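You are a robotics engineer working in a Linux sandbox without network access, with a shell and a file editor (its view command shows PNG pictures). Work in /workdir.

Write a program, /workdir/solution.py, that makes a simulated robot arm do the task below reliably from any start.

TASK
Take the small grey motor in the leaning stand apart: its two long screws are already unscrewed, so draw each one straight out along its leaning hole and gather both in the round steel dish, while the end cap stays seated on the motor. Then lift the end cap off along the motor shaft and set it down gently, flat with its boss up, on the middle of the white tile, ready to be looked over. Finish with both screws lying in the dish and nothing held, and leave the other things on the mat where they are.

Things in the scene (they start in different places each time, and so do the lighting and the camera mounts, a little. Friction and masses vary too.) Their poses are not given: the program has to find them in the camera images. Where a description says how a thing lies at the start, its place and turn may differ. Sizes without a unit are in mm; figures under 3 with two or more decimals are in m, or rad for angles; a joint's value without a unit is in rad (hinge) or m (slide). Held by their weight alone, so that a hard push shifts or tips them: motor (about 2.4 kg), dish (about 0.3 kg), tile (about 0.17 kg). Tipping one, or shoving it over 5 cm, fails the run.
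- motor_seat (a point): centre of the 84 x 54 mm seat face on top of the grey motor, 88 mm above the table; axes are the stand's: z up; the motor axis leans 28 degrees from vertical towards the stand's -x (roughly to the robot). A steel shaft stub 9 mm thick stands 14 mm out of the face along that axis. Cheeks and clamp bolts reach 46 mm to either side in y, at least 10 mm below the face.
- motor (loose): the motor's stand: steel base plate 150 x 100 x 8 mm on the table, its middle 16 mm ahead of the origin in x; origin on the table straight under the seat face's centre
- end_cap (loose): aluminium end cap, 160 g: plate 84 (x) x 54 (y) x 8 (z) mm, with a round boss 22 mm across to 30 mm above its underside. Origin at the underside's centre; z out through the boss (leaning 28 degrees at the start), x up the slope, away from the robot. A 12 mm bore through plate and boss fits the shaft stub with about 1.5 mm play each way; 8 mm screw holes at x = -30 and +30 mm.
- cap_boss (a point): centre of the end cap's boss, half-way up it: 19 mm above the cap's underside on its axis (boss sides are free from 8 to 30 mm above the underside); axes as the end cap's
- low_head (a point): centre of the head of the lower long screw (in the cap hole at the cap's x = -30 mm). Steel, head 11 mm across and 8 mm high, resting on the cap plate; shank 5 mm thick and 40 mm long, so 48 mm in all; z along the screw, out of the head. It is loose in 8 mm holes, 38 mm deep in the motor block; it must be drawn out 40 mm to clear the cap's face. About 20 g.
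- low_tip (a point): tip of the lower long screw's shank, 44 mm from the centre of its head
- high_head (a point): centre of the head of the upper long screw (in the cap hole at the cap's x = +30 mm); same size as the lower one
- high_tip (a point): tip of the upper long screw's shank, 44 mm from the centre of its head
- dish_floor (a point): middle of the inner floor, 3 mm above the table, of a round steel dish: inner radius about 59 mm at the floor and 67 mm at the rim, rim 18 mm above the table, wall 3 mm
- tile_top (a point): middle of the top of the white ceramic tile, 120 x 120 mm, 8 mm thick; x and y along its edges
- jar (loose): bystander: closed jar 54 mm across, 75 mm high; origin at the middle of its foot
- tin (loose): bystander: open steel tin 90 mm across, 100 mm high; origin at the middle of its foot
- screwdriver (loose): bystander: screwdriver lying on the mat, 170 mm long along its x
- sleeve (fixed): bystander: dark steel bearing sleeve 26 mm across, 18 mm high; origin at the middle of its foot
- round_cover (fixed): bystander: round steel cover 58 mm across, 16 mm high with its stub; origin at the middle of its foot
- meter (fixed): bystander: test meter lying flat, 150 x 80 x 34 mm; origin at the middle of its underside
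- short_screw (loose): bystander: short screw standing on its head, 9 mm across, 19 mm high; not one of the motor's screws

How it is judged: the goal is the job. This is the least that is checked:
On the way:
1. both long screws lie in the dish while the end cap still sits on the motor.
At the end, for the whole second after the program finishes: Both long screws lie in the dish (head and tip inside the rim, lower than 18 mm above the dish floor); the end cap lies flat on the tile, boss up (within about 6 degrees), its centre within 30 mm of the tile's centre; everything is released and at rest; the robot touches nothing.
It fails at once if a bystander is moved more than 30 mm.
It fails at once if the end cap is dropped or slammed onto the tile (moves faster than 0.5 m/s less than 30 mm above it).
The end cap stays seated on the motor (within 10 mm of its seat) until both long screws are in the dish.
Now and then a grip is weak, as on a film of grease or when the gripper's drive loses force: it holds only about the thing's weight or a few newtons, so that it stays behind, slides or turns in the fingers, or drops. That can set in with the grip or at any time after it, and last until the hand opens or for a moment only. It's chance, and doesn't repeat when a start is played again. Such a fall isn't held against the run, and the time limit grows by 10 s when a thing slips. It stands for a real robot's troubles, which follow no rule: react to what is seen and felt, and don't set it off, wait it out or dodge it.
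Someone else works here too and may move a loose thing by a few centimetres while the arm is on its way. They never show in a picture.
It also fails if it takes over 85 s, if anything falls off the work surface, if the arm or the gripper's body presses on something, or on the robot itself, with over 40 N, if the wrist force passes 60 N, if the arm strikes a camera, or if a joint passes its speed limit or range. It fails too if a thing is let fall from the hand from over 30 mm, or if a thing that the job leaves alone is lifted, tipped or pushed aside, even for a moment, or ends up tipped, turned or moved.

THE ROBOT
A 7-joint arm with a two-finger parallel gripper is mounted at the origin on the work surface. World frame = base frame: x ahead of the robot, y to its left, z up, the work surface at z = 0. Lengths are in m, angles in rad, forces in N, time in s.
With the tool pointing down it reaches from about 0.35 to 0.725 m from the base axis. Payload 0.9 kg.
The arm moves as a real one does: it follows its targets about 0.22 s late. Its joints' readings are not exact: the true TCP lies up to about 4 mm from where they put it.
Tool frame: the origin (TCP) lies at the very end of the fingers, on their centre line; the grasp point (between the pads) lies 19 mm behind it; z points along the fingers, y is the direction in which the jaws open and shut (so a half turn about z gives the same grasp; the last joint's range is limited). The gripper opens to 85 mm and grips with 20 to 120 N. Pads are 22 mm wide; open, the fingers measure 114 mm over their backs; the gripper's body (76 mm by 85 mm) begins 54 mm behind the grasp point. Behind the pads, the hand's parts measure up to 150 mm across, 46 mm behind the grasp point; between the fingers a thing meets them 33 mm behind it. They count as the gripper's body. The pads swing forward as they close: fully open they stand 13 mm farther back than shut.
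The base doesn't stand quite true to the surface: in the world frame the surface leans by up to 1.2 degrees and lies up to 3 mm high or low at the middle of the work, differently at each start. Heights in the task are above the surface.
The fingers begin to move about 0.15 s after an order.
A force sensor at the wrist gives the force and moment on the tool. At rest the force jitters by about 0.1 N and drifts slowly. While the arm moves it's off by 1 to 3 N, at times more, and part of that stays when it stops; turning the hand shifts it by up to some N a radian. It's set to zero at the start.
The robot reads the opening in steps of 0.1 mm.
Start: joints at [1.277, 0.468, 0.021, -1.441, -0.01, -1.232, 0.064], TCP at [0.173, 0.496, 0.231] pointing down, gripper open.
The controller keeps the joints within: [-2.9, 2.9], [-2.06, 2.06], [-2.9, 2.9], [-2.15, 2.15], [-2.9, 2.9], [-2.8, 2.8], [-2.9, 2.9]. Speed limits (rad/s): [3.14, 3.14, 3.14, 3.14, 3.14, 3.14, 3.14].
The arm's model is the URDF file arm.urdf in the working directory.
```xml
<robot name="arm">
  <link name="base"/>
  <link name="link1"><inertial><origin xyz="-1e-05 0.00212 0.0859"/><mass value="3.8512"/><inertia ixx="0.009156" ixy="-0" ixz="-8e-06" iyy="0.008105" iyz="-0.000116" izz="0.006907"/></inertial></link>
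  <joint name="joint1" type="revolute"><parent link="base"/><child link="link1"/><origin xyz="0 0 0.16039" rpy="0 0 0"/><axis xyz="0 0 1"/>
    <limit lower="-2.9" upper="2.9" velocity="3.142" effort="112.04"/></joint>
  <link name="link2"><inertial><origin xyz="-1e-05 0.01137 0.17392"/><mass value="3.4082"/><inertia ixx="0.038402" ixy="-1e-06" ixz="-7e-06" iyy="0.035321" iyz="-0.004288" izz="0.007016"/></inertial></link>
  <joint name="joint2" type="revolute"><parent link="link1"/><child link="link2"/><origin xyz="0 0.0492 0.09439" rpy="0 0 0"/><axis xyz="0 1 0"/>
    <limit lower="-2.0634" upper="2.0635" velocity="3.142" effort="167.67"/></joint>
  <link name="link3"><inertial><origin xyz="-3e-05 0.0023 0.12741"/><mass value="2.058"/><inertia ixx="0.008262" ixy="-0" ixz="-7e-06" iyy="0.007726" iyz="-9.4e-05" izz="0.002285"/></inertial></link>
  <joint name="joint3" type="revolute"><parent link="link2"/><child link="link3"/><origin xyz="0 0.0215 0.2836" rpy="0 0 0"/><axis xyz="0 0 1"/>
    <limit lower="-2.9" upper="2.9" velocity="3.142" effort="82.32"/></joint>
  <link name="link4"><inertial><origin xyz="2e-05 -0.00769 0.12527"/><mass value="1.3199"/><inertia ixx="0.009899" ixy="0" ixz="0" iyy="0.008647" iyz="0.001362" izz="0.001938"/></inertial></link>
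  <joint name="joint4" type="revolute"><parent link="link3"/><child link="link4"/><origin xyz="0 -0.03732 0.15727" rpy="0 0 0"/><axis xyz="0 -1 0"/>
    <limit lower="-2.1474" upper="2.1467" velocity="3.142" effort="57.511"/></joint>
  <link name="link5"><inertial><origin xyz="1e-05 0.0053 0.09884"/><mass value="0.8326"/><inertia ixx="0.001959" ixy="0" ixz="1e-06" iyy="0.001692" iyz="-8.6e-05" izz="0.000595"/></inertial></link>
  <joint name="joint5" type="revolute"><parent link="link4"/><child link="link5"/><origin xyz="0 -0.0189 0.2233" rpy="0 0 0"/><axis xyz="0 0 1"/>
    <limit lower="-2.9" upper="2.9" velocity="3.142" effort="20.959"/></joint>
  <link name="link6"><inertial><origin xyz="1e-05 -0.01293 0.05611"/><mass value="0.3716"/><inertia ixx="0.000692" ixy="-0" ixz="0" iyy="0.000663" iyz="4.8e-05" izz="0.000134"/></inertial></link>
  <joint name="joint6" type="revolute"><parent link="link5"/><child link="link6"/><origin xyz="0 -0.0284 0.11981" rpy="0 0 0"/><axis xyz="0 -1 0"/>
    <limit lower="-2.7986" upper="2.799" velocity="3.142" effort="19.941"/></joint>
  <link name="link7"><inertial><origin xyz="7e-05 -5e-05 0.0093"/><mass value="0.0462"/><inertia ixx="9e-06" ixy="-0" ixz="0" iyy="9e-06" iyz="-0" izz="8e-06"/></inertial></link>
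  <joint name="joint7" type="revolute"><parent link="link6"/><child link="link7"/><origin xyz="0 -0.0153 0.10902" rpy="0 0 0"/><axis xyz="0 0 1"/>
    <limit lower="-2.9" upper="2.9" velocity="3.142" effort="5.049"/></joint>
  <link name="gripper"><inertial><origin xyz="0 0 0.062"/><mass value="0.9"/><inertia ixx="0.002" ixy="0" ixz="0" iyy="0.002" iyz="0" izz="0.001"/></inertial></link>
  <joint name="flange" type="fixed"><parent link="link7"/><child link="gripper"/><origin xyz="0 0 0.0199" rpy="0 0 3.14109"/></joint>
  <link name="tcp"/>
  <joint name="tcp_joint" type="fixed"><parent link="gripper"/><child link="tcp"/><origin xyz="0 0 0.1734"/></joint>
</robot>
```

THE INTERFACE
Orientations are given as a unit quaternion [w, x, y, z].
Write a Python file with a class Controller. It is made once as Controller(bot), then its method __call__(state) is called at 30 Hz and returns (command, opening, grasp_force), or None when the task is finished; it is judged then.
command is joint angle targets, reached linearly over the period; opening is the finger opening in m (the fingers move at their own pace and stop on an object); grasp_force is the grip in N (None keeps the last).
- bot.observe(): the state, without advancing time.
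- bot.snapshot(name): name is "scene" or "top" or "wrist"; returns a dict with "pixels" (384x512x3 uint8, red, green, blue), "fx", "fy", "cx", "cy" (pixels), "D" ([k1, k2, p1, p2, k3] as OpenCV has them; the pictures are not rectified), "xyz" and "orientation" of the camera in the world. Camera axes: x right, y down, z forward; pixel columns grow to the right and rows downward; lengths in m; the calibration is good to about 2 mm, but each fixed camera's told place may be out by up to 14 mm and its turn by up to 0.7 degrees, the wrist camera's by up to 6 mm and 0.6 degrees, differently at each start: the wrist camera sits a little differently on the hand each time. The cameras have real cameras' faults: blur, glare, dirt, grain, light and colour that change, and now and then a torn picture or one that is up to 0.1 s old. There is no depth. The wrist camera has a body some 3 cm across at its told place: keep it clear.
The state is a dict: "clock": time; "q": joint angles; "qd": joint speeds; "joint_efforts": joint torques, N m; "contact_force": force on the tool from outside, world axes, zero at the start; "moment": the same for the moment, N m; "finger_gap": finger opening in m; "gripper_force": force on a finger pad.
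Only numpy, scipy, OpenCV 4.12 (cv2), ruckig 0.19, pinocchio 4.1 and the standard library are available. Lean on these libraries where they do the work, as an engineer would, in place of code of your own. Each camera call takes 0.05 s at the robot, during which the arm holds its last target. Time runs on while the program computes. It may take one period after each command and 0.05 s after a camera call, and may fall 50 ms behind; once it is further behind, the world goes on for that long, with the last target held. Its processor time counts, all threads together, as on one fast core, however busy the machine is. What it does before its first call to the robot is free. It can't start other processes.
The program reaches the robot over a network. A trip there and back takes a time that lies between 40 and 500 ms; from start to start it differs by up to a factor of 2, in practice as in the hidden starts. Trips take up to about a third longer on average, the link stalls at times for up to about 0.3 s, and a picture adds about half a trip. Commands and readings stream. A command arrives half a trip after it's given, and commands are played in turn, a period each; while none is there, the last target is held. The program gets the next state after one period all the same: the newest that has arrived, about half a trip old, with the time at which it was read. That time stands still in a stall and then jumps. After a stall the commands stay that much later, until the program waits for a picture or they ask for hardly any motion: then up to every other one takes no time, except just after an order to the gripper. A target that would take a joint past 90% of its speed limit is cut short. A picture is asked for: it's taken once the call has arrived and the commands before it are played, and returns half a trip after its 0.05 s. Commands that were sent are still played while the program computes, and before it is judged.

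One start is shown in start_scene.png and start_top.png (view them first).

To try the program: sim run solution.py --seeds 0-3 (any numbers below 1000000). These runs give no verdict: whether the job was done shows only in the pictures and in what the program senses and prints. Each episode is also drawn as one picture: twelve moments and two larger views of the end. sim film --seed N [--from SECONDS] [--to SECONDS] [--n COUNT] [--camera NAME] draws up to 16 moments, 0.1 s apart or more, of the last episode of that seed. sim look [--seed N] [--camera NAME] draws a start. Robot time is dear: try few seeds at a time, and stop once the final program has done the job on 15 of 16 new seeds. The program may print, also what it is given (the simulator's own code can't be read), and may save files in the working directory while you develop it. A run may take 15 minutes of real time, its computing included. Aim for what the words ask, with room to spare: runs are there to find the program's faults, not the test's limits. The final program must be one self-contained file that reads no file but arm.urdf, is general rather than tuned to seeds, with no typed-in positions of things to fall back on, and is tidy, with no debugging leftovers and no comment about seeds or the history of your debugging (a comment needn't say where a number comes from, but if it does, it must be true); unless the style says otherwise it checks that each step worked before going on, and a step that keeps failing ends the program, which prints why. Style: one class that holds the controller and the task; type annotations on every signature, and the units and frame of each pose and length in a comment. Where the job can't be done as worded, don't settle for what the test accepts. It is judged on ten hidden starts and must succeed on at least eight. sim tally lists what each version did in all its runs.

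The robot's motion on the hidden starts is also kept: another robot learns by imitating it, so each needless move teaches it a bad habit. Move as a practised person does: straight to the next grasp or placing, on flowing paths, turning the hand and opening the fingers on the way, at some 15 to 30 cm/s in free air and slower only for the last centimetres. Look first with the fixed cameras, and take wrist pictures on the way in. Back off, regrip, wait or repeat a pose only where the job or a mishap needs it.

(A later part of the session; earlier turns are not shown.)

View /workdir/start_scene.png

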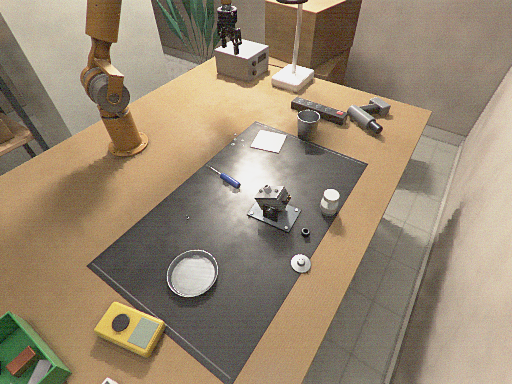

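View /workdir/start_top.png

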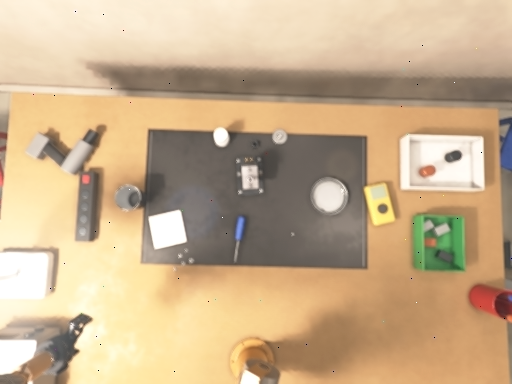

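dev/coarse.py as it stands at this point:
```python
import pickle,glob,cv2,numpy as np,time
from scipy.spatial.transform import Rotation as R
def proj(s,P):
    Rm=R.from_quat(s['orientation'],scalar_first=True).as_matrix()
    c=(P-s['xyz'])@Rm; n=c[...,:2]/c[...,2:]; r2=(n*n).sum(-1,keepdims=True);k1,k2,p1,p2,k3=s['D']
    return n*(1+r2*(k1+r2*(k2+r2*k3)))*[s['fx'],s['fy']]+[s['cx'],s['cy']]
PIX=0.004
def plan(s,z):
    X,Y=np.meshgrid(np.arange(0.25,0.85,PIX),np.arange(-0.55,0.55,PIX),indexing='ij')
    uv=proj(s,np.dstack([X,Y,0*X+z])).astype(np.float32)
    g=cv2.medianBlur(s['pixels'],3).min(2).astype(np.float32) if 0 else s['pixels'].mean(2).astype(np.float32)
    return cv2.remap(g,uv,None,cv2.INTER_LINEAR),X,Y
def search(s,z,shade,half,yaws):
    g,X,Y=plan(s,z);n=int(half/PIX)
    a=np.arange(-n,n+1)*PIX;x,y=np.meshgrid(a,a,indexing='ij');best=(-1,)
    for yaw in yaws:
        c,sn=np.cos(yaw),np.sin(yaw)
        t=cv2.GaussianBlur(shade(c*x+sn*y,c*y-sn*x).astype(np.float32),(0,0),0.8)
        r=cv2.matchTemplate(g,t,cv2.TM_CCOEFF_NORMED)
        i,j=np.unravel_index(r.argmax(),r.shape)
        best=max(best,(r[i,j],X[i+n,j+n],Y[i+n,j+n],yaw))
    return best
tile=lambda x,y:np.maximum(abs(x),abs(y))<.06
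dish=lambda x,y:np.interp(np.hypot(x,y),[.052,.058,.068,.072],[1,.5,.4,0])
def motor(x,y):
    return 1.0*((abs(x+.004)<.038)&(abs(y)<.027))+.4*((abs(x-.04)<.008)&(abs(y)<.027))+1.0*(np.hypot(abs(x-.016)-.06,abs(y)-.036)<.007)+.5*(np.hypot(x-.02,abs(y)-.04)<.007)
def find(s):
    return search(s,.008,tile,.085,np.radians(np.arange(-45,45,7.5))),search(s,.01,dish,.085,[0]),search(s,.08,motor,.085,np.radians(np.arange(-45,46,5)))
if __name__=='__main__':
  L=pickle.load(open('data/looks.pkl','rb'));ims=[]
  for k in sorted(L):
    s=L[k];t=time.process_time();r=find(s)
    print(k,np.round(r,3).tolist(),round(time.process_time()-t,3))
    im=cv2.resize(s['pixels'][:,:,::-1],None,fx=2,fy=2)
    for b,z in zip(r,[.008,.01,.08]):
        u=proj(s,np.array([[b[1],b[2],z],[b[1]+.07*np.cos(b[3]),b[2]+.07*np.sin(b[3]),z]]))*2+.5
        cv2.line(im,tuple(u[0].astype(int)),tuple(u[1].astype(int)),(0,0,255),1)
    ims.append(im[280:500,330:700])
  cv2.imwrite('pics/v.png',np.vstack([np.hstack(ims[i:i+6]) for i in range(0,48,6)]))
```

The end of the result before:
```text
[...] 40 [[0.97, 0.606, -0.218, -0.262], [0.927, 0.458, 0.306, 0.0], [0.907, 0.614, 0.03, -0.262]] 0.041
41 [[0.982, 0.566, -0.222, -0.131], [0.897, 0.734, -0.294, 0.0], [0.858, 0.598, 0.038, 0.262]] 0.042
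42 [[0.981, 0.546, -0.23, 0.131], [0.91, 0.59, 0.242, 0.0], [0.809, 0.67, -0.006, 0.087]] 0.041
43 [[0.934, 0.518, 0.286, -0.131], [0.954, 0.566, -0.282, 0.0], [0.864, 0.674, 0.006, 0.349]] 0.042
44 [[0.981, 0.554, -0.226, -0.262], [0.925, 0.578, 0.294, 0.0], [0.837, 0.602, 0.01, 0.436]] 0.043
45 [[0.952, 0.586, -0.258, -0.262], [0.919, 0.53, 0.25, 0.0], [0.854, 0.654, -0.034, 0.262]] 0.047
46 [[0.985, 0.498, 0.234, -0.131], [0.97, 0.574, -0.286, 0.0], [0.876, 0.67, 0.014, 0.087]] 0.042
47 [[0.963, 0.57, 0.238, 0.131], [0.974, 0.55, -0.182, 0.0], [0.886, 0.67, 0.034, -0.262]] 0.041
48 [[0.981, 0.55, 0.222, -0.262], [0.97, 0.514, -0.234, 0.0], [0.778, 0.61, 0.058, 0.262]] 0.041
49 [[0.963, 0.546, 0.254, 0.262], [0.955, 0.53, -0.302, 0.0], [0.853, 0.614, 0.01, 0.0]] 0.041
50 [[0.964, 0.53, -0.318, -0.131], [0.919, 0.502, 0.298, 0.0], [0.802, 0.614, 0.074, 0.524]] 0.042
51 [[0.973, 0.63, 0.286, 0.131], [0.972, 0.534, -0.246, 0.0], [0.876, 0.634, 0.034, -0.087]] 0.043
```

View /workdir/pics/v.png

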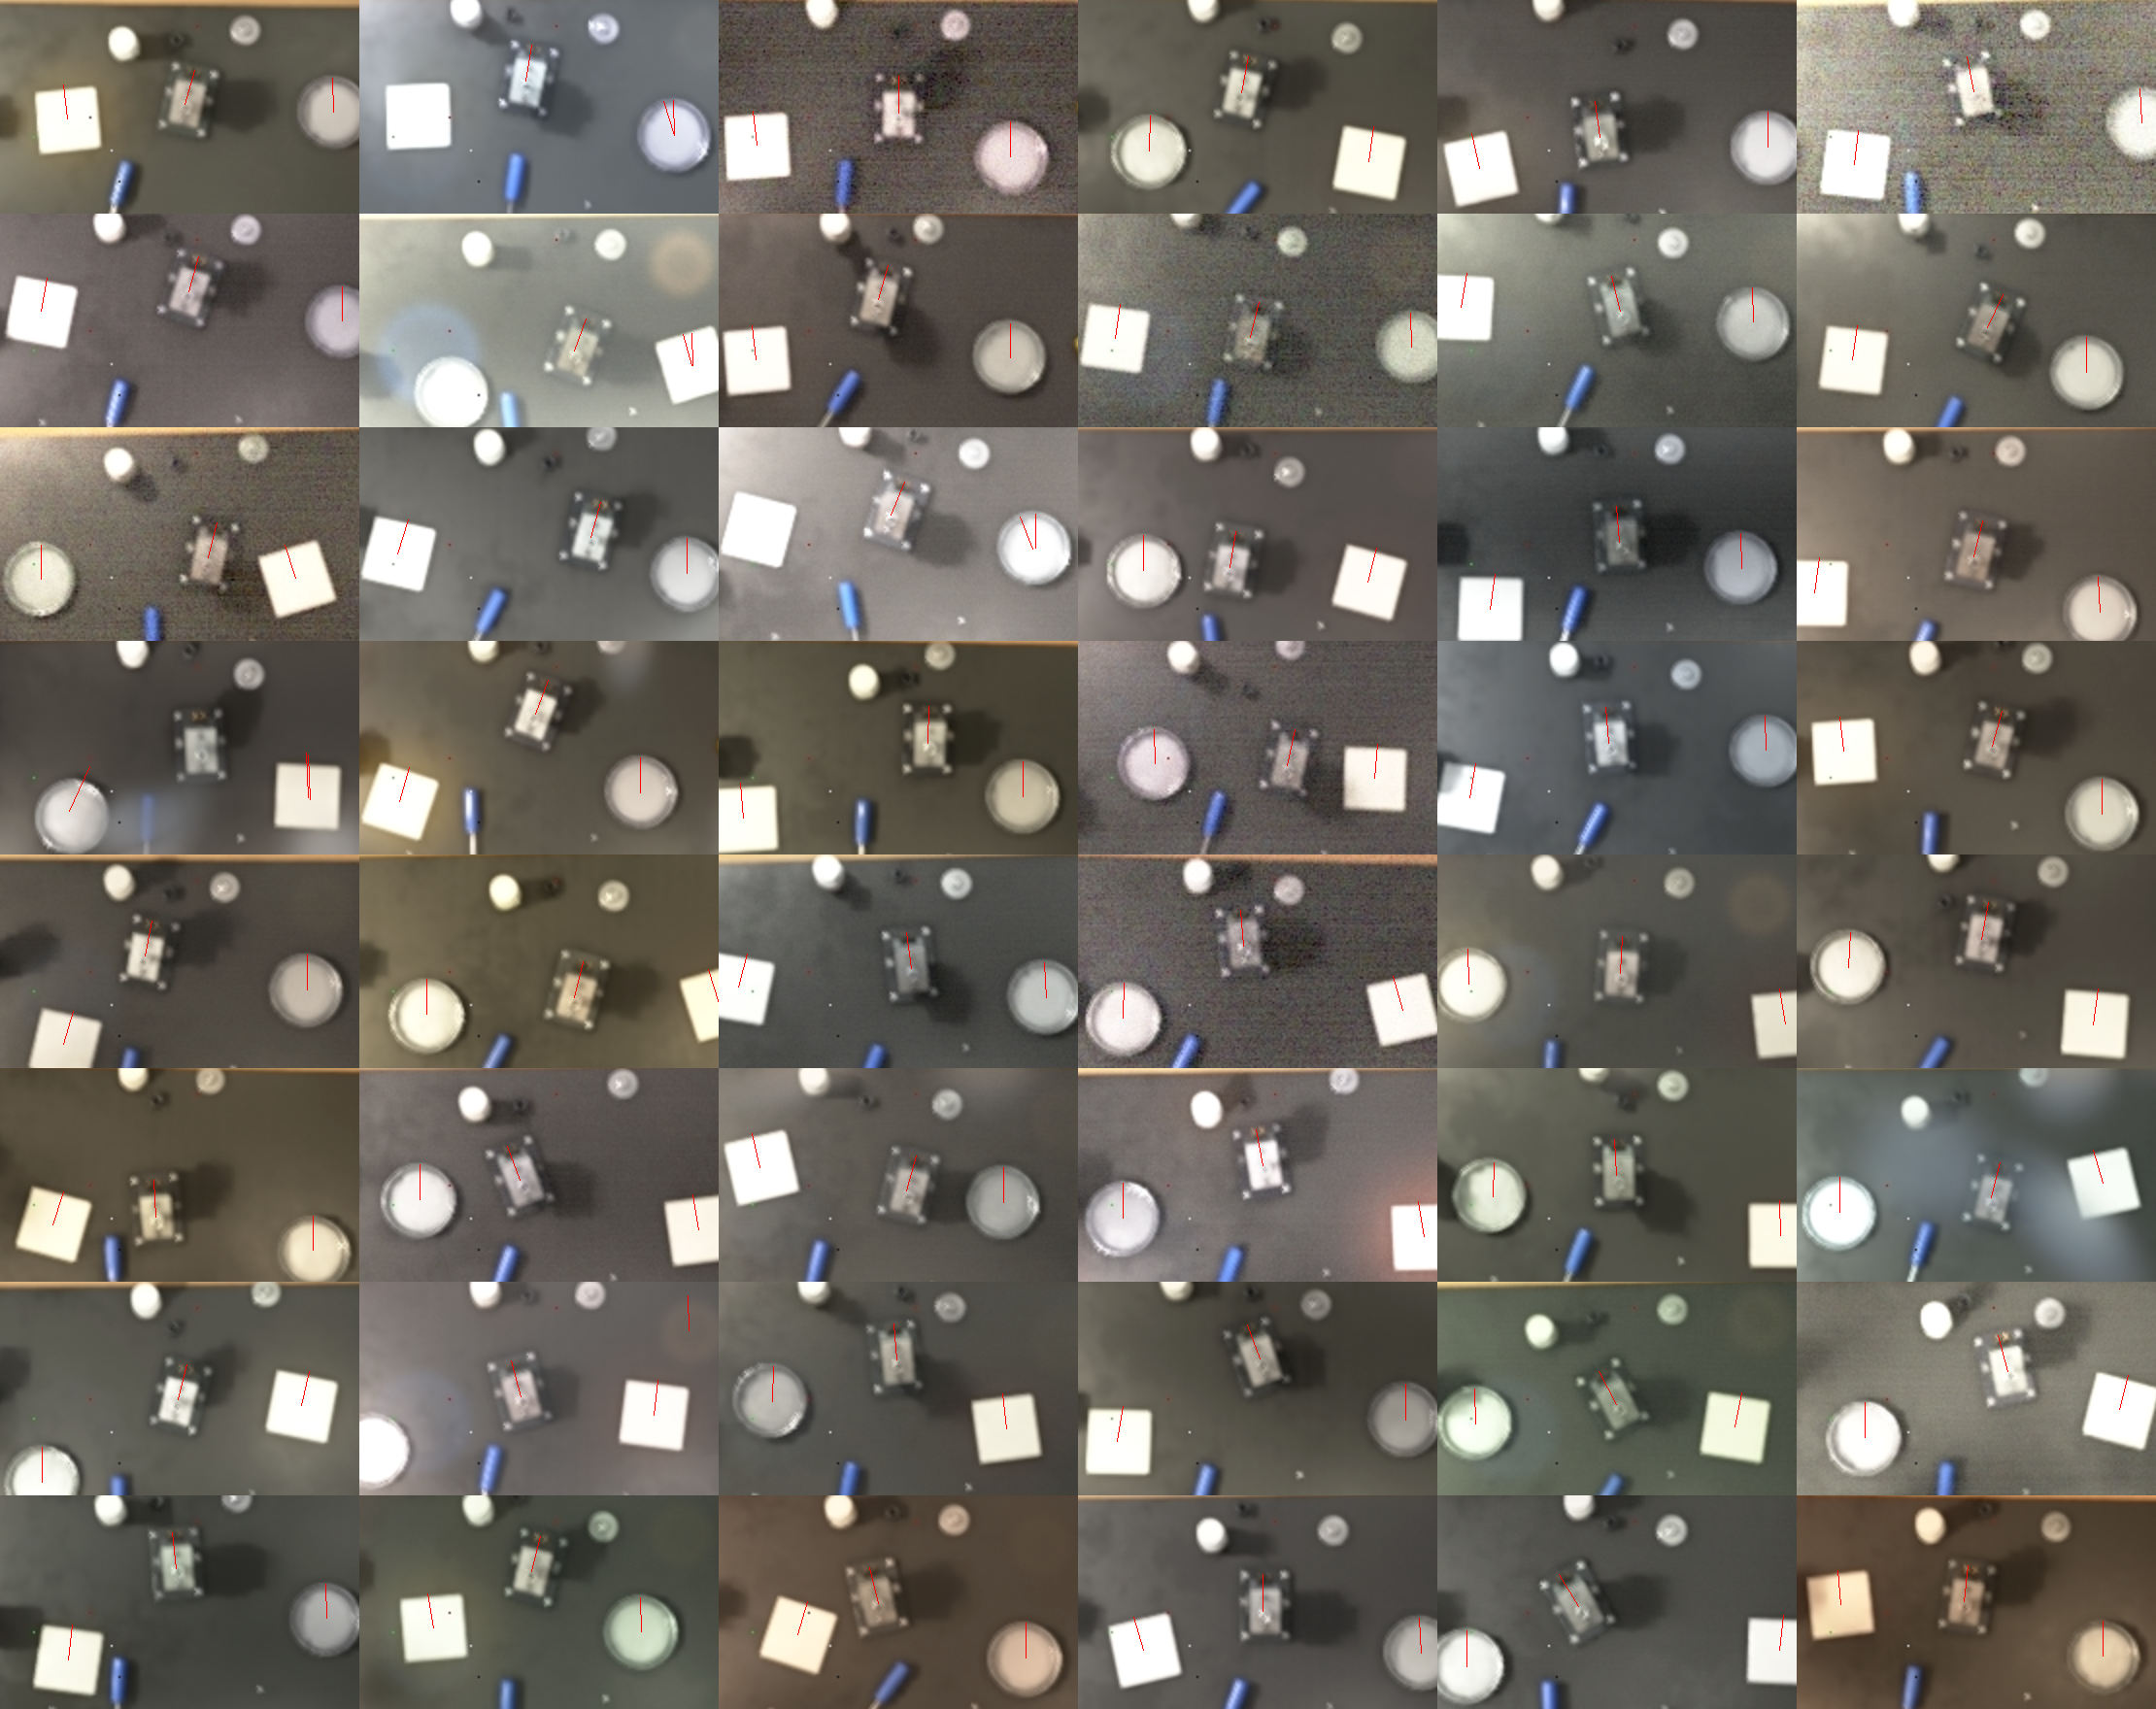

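```bash
cd /workdir; cat > dev/probe2.py <<'E'
import numpy as np, pickle, time, cv2, pinocchio as pin, ruckig
from scipy.spatial.transform import Rotation as R
E
sed -n '3,/^if __name__/p' dev/coarse.py | head -n -1 >> dev/probe2.py
cat >> dev/probe2.py <<'E'
DT=1/30
def rot(a,t): return pin.exp3(np.eye(3)[a]*t)
DOWN=np.diag([1.,-1,-1])
def profile(v,a,j):
    i=ruckig.InputParameter(1);i.target_position=[1.];i.max_velocity=[v];i.max_acceleration=[a];i.max_jerk=[j]
    t=ruckig.Trajectory(1);ruckig.Ruckig(1).calculate(i,t);return t
class Controller:
    def __init__(self, bot):
        self.m=pin.buildModelFromUrdf('arm.urdf');self.d=self.m.createData();self.f=self.m.getFrameId('tcp')
        self.bot=bot; self.s=bot.observe();self.q=self.s['q'].copy();self.T=self.fk(self.q);self.op=.085
        self.snaps=[];self.log=[];self.g=self.run()
    def fk(self,q):
        pin.framesForwardKinematics(self.m,self.d,q);return self.d.oMf[self.f].copy()
    def ik(self,T):
        q=self.q.copy()
        for k in range(4):
            c=self.fk(q);e=np.r_[T.translation-c.translation,pin.log3(T.rotation@c.rotation.T)]
            J=pin.computeFrameJacobian(self.m,self.d,q,self.f,pin.LOCAL_WORLD_ALIGNED)
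            n=np.zeros(7);n[2]=-.01*q[2]*(k==0)
            q+=n+J.T@np.linalg.solve(J@J.T+1e-5*np.eye(6),e-J@n)
            q[3]=max(q[3],-2.13)
        return q
    def move(self,T,v=.28):
        A=self.T;dp=T.translation-A.translation;w=pin.log3(T.rotation@A.rotation.T)
        L=max(np.linalg.norm(dp),.25*np.linalg.norm(w),1e-4);tr=profile(v/L,.8/L,4/L)
        for k in range(1,int(tr.duration/DT)+2):
            s=tr.at_time(min(k*DT,tr.duration))[0][0]
            self.T=pin.SE3(pin.exp3(w*s)@A.rotation,A.translation+s*dp);self.q=self.ik(self.T);yield
    def wait(self,t):
        for _ in range(round(t/DT)): yield
    def snap(self,n,tag):
        s=self.bot.snapshot(n);self.snaps.append((tag,s,self.bot.observe(),self.T.homogeneous));return s
    def run(self):
        top=self.snap('top','top');self.snap('scene','scene');self.snap('wrist','start')
        t,d,m=find(top);print(t,d,m)
        seat=pin.SE3(rot(2,m[3])@rot(1,-np.radians(28)),np.array([m[1],m[2],.088]))
        self.op=.03
        for x,h in[(-.02,.11),(-.02,.075),(-.02,.05)]:
            yield from self.move(seat*pin.SE3(DOWN,np.array([x,0,h])))
            if h==.11:self.snap('wrist','moving')
            yield from self.wait(.3);self.snap('wrist','motor')
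        self.op=.011
        yield from self.move(seat*pin.SE3(DOWN,np.array([-.02,0,.11])))
        yield from self.move(pin.SE3(rot(2,0)@rot(1,-np.radians(30))@DOWN,np.array([d[1]-.04,d[2],.13])))
        yield from self.wait(.3);self.snap('wrist','dish');self.snap('top','top2');self.snap('scene','scene2')
        self.op=.022
        yield from self.move(seat*pin.SE3(DOWN,np.array([-.02,0,.13])))
        yield from self.move(pin.SE3(DOWN,np.array([t[1]-.02,t[2],.12])))
        yield from self.wait(.3);self.snap('wrist','tile')
        pickle.dump(dict(snaps=self.snaps,log=self.log),open('data/p2_%.4f.pkl'%top['xyz'][0],'wb'))
    def __call__(self,state):
        self.s=state
        try: next(self.g)
        except StopIteration: return None
        self.log.append((state,self.q.copy(),self.op))
        return self.q,self.op,None
E
sim run dev/probe2.py --seeds 0-3; ls data pics
cat > dev/v3.py <<'E'
import pickle,glob,cv2,numpy as np
rows=[]
for f in sorted(glob.glob('data/p2_*.pkl')):
    o=pickle.load(open(f,'rb'))
    S=[s for t,s,_,_ in o['snaps'] if t in('motor','dish','tile')]
    rows.append(np.hstack([S[i]['pixels'][:,:,::-1] for i in (0,1,3,4)]))
cv2.imwrite('pics/v.png',np.vstack(rows))
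E
python dev/v3.py
```

View /workdir/pics/v.png

```text
seed 0: ran (14.54 s)
  peaks (forces smoothed over 0.04 s; joint_speed as a share of its limit): {'wrist_N': 0.88, 'joint_speed': 0.66}
  printed:
    (np.float32(0.9559854), np.float64(0.5300000000000002), np.float64(0.2580000000000007), np.float64(-0.2617993877991494)) (np.float32(0.98284906), np.float64(0.5220000000000002), np.float64(-0.22199999999999975), 0) (np.float32(0.8478629), np.float64(0.6340000000000003), np.float64(-0.0459999999999996), np.float64(-0.4363323129985824))
seed 1: ran (14.1 s, 0.05 s of it while the program computed)
  peaks (forces smoothed over 0.04 s; joint_speed as a share of its limit): {'wrist_N': 0.82, 'joint_speed': 0.37}
  printed:
    (np.float32(0.9690241), np.float64(0.5580000000000003), np.float64(-0.21799999999999975), np.float64(0.1308996938995747)) (np.float32(0.95329195), np.float64(0.5300000000000002), np.float64(0.2900000000000007), 0) (np.float32(0.6591034), np.float64(0.5300000000000002), np.float64(0.2700000000000007), np.float64(-0.6108652381980153))
seed 2: ran (14.92 s)
  peaks (forces smoothed over 0.04 s; joint_speed as a share of its limit): {'wrist_N': 0.82, 'joint_speed': 0.59}; upsets: ['dish was moved 19 mm at 8.6 s']
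  printed:
    (np.float32(0.9614097), np.float64(0.5300000000000002), np.float64(0.21000000000000063), np.float64(-0.1308996938995747)) (np.float32(0.9560746), np.float64(0.5260000000000002), np.float64(-0.2779999999999998), 0) (np.float32(0.83064085), np.float64(0.5900000000000003), np.float64(-0.0459999999999996), np.float64(-0.3490658503988659))
seed 3: ran (14.33 s)
  peaks (forces smoothed over 0.04 s; joint_speed as a share of its limit): {'wrist_N': 0.8, 'joint_speed': 0.24}; upsets: ['dish was moved 25 mm at 2.2 s']
  printed:
    (np.float32(0.98027813), np.float64(0.5300000000000002), np.float64(-0.22199999999999975), np.float64(-0.2617993877991494)) (np.float32(0.94249463), np.float64(0.6140000000000003), np.float64(0.2780000000000007), 0) (np.float32(0.78970027), np.float64(0.7500000000000004), np.float64(0.11800000000000055), np.float64(0.0))
seed 0 drawn, picture: /workdir/pics/film_8_0.png
seed 1 drawn, picture: /workdir/pics/film_8_1.png
seed 2 drawn, picture: /workdir/pics/film_8_2.png
seed 3 drawn, picture: /workdir/pics/film_8_3.png
4 run
data:
looks.pkl
p2_0.5017.pkl
p2_0.5101.pkl
p2_0.5168.pkl
p2_0.5239.pkl
probe_1799213310307612334.pkl
probe_1799213310531987830.pkl
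probe_1799213310671309082.pkl
probe_1799213310901143718.pkl

pics:
film_8_0.png
film_8_1.png
film_8_2.png
film_8_3.png
look_1.png
look_2.png
look_3.png
look_4.png
v.png
v2.png
```

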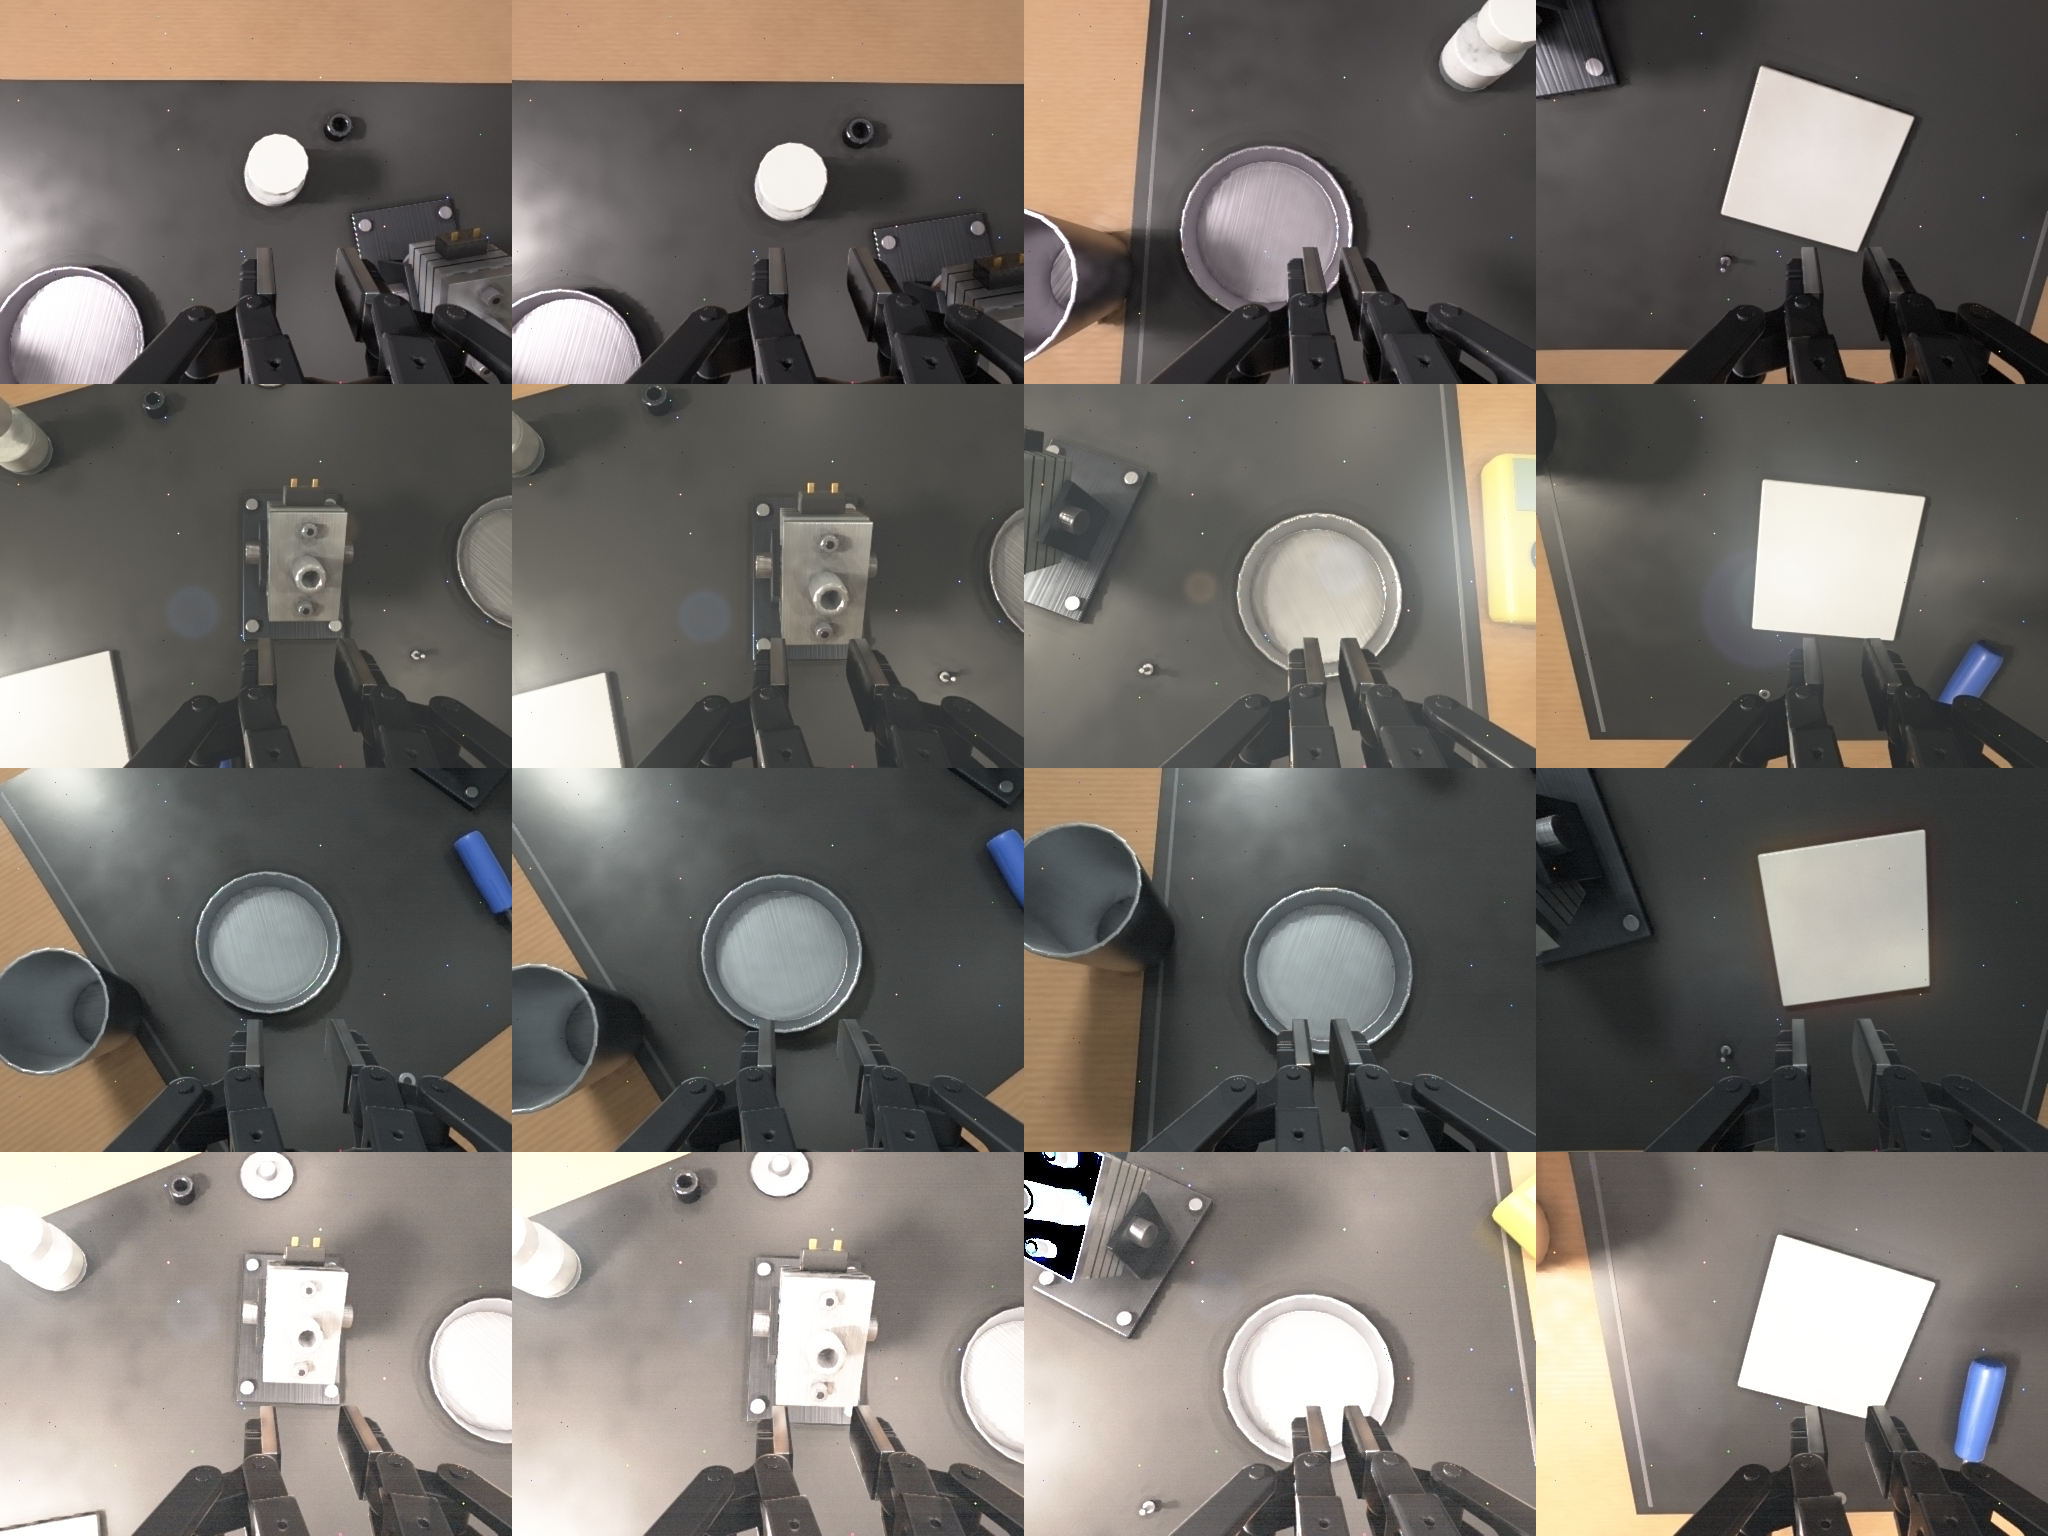

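```bash
cd /workdir; cat > dev/v4.py <<'E'
import pickle,glob,cv2,numpy as np,sys
sys.path.insert(0,'dev')
from coarse import proj
import pinocchio as pin
m=pin.buildModelFromUrdf('arm.urdf');d=m.createData()
def fk(q):
    pin.framesForwardKinematics(m,d,q);return d.oMf[m.getFrameId('tcp')].copy()
rows=[];r2=[]
for f in sorted(glob.glob('data/p2_*.pkl')):
    o=pickle.load(open(f,'rb'))
    S=[(s,st) for t,s,st,_ in o['snaps'] if t in('motor',)]
    s,st=S[1]
    rows.append(cv2.resize(s['pixels'][80:300,220:390,::-1],None,fx=5,fy=5,interpolation=cv2.INTER_CUBIC))
    T=fk(st['q']);g=st['finger_gap']/2
    im=cv2.resize(s['pixels'][220:384,200:420,::-1],None,fx=4,fy=4,interpolation=cv2.INTER_CUBIC)
    im=(255*(im/255.)**.7).astype(np.uint8)
    for sy in(-1,1):
      for P in ([.011,sy*g,0],[-.011,sy*g,0],[.011,sy*g,-.0375],[.011,sy*(g+.007),0],[.011,sy*(g+.007),-.0375]):
        u=(proj(s,(T*np.array(P))[None])[0]-[200,220]+.5)*4
        cv2.circle(im,tuple(u.astype(int)),2,(0,0,255),-1)
    r2.append(im);print(g)
cv2.imwrite('pics/v.png',np.hstack([rows[1],rows[3]]))
cv2.imwrite('pics/v2.png',np.vstack([np.hstack(r2[:2]),np.hstack(r2[2:])]))
o=pickle.load(open('data/p2_0.5101.pkl','rb'))
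for st,q,op in o['log'][:150:2]:
    print('%.3f'%st['clock'],(fk(q).translation*1e3).round(1),(fk(st['q']).translation*1e3).round(1),st['contact_force'].round(2),st['finger_gap'].__round__(4))
E
python dev/v4.py
```

View /workdir/pics/v.png

View /workdir/pics/v2.png

```text
0.0149865
0.0149865
0.0149865
0.0149865
0.000 [172.8 495.4 230.7] [172.8 495.4 230.7] [0. 0. 0.] 0.0854
0.708 [173.2 494.8 230.6] [172.8 495.4 231. ] [ 0.11  0.06 -0.01] 0.0854
0.792 [174.5 492.8 230.4] [172.8 495.4 231. ] [ 0.04 -0.05  0.13] 0.0854
0.858 [177.5 488.4 229.9] [172.8 495.4 231. ] [ 0.17 -0.03 -0.07] 0.0854
0.925 [182.5 481.1 229.2] [172.8 495.4 231. ] [-0.07  0.03  0.08] 0.0854
0.992 [189.5 470.8 228.1] [172.8 495.4 231. ] [0.12 0.07 0.04] 0.0788
1.050 [198.2 458.  226.7] [172.8 495.2 231.1] [ 0.1  -0.    0.23] 0.071
1.108 [208.2 443.4 225.2] [173.3 494.4 230.9] [-0.27  0.41  0.8 ] 0.0627
1.192 [218.6 428.1 223.5] [176.1 490.  230.1] [-1.27 -0.39  0.63] 0.0504
1.250 [229.  412.7 221.9] [179.5 484.8 229.4] [-0.5   0.02 -0.72] 0.0414
1.325 [239.5 397.4 220.3] [185.8 475.3 228.3] [-0.63 -0.84 -1.18] 0.0307
1.392 [249.9 382.  218.6] [193.  464.5 227.1] [ 0.17 -0.84 -1.82] 0.03
1.458 [260.4 366.6 217. ] [201.9 451.8 225.9] [ 0.66  1.14 -2.48] 0.03
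1.500 [270.8 351.2 215.4] [208.  443.1 225. ] [ 0.93 -0.87 -1.33] 0.03
1.592 [281.3 335.8 213.7] [221.9 423.  223.1] [0.31 2.73 0.08] 0.03
1.658 [291.8 320.5 212.1] [232.3 408.  221.5] [-0.99 -0.54 -0.74] 0.03
1.717 [302.2 305.1 210.5] [241.4 394.8 220.2] [ 0.34 -1.33 -2.02] 0.03
1.775 [312.7 289.7 208.8] [250.6 381.4 218.7] [ 0.03 -0.59 -0.7 ] 0.03
1.858 [323.1 274.3 207.2] [263.7 362.3 216.7] [ 0.11 -0.7  -0.88] 0.03
1.925 [333.6 259.  205.6] [274.2 346.9 215.1] [-2.62 -0.81  0.66] 0.03
1.983 [344.1 243.6 204. ] [283.4 333.5 213.6] [-1.92  0.84 -0.95] 0.03
2.058 [354.5 228.2 202.3] [295.2 316.3 211.8] [ 0.72 -1.76 -1.35] 0.03
2.108 [365.  212.8 200.7] [303.1 304.8 210.5] [ 0.8  -0.96 -1.74] 0.03
2.192 [375.4 197.5 199.1] [316.2 285.6 208.5] [-0.22  1.7  -0.11] 0.03
2.250 [385.9 182.1 197.4] [325.4 272.2 207. ] [-1.5  -1.14  0.42] 0.03
2.317 [396.3 166.7 195.8] [335.9 256.9 205.4] [ 0.58  0.27 -0.81] 0.03
2.392 [406.8 151.3 194.2] [347.3 240.  203.5] [-2.05  0.45  0.08] 0.03
2.458 [417.3 136.  192.5] [357.3 225.4 202.1] [-1.43 -0.91 -0.75] 0.03
2.508 [427.7 120.6 190.9] [365.  214.4 201.5] [ 0.32 -0.33  0.72] 0.03
2.583 [438.2 105.2 189.3] [376.7 197.6 200.7] [-0.45  0.67  0.75] 0.03
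2.658 [448.6  89.8 187.6] [388.5 180.5 199.1] [-1.68  0.42 -1.52] 0.03
2.725 [459.1  74.5 186. ] [399.2 165.1 197.6] [ 0.84  1.58 -1.86] 0.03
2.792 [469.5  59.1 184.4] [409.9 149.6 196.2] [-0.31 -0.24 -3.42] 0.03
2.858 [480.   43.7 182.7] [420.3 134.3 194.5] [-1.15  0.68 -0.53] 0.03
2.925 [490.4  28.4 181.1] [430.5 118.9 192.7] [-0.95  1.72 -0.31] 0.03
2.992 [500.2  13.9 179.6] [439.7 103.  190.2] [ 0.32 -1.08  0.34] 0.03
3.058 [508.9   1.3 178.2] [449.1  87.3 187.8] [-1.41 -1.13  0.32] 0.03
3.125 [515.7  -8.7 177.2] [459.5  72.  186.2] [-0.21 -0.46 -0.03] 0.03
3.175 [520.5 -15.8 176.4] [467.4  60.6 185.1] [ 0.07 -1.15  0.25] 0.03
3.258 [523.3 -20.  176. ] [480.3  41.5 183.2] [-1.13 -1.15 -1.44] 0.03
3.308 [524.6 -21.8 175.8] [487.8  30.  182.2] [ 0.76 -2.19  0.43] 0.03
3.392 [524.9 -22.3 175.7] [499.   11.6 180.9] [-0.51 -0.88  1.27] 0.03
3.458 [524.9 -22.3 175.7] [506.4  -0.6 179.8] [-0.34 -0.07  0.38] 0.03
3.775 [524.9 -22.3 175.7] [522.7 -21.3 176.6] [-0.83  0.28  0.21] 0.03
3.850 [524.9 -22.3 175.7] [523.6 -21.7 176.3] [-0.61 -0.01  0.65] 0.03
3.917 [524.9 -22.3 175.7] [524.1 -21.8 176.1] [-0.44  0.08  0.22] 0.03
3.967 [524.9 -22.3 175.7] [524.3 -21.9 176. ] [-0.4  -0.05  0.15] 0.03
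4.300 [525.  -22.3 175.6] [524.8 -22.2 175.8] [-0.2  -0.26  0.17] 0.03
4.367 [525.6 -22.6 174.3] [524.8 -22.3 175.8] [-0.3  -0.23  0.17] 0.03
4.433 [527.2 -23.1 171.1] [524.8 -22.3 175.7] [-0.21 -0.18  0.22] 0.03
4.500 [529.8 -24.1 165.9] [524.8 -22.3 175.7] [-0.27  0.06  0.38] 0.03
4.567 [532.9 -25.2 159.7] [524.9 -22.2 175.7] [-0.09 -0.02  0.25] 0.03
4.633 [535.9 -26.3 153.6] [525.3 -22.1 175.5] [-0.45 -0.12  0.7 ] 0.03
4.692 [538.4 -27.2 148.7] [526.  -22.2 174.7] [-0.43 -0.38  1.09] 0.03
4.758 [539.8 -27.7 145.9] [527.5 -22.4 172.6] [-0.05  0.1   0.54] 0.03
4.833 [540.3 -27.9 144.9] [530.  -23.2 168.7] [0.25 0.55 0.45] 0.03
4.900 [540.3 -27.9 144.8] [532.6 -24.2 163.8] [-0.4  -0.44  0.09] 0.03
4.967 [540.3 -27.9 144.8] [535.2 -25.4 158.5] [-1.29 -0.73 -0.2 ] 0.03
5.033 [540.3 -27.9 144.8] [537.4 -26.4 153.4] [-0.88 -0.1  -1.21] 0.03
5.100 [540.3 -27.9 144.8] [539.  -27.2 149.7] [ 0.49 -0.85 -1.25] 0.03
5.158 [540.3 -27.9 144.8] [539.9 -27.6 147.7] [-0.48 -0.6  -0.18] 0.03
5.208 [540.3 -27.9 144.8] [540.2 -27.8 146.6] [-0.32 -0.56 -0.52] 0.03
5.558 [540.6 -28.  144.2] [540.4 -27.7 145.1] [-0.7   0.02  0.3 ] 0.03
5.617 [541.7 -28.4 142.1] [540.4 -27.7 145. ] [-0.55 -0.17  0.26] 0.03
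5.675 [543.7 -29.1 138.1] [540.4 -27.7 145. ] [-0.51 -0.18  0.18] 0.03
5.758 [546.1 -30.  133.2] [540.4 -27.8 144.9] [-0.35 -0.22  0.32] 0.03
5.825 [548.5 -30.9 128.4] [540.4 -27.8 144.7] [-0.47 -0.15  0.38] 0.03
5.892 [550.3 -31.6 124.8] [540.8 -27.9 144.2] [-0.32 -0.65  0.57] 0.03
5.958 [551.2 -31.9 123.1] [541.7 -28.2 142.7] [-1.11  0.27  0.08] 0.03
6.025 [551.3 -31.9 122.8] [543.  -28.7 139.7] [-0.54  0.22  0.85] 0.03
6.092 [551.3 -31.9 122.8] [544.5 -29.5 135.5] [-1.25 -0.47  0.33] 0.03
6.158 [551.3 -31.9 122.8] [545.9 -30.4 130.9] [-0.09  0.2   0.02] 0.03
6.217 [551.3 -31.9 122.8] [547.  -31.2 127.2] [-0.09 -0.37 -0.36] 0.03
6.275 [551.3 -31.9 122.8] [547.8 -31.8 124.6] [-0.22 -1.32 -0.4 ] 0.03
6.350 [551.3 -31.9 122.8] [548.6 -32.2 122.8] [-0.34  0.48 -0.18] 0.03
```

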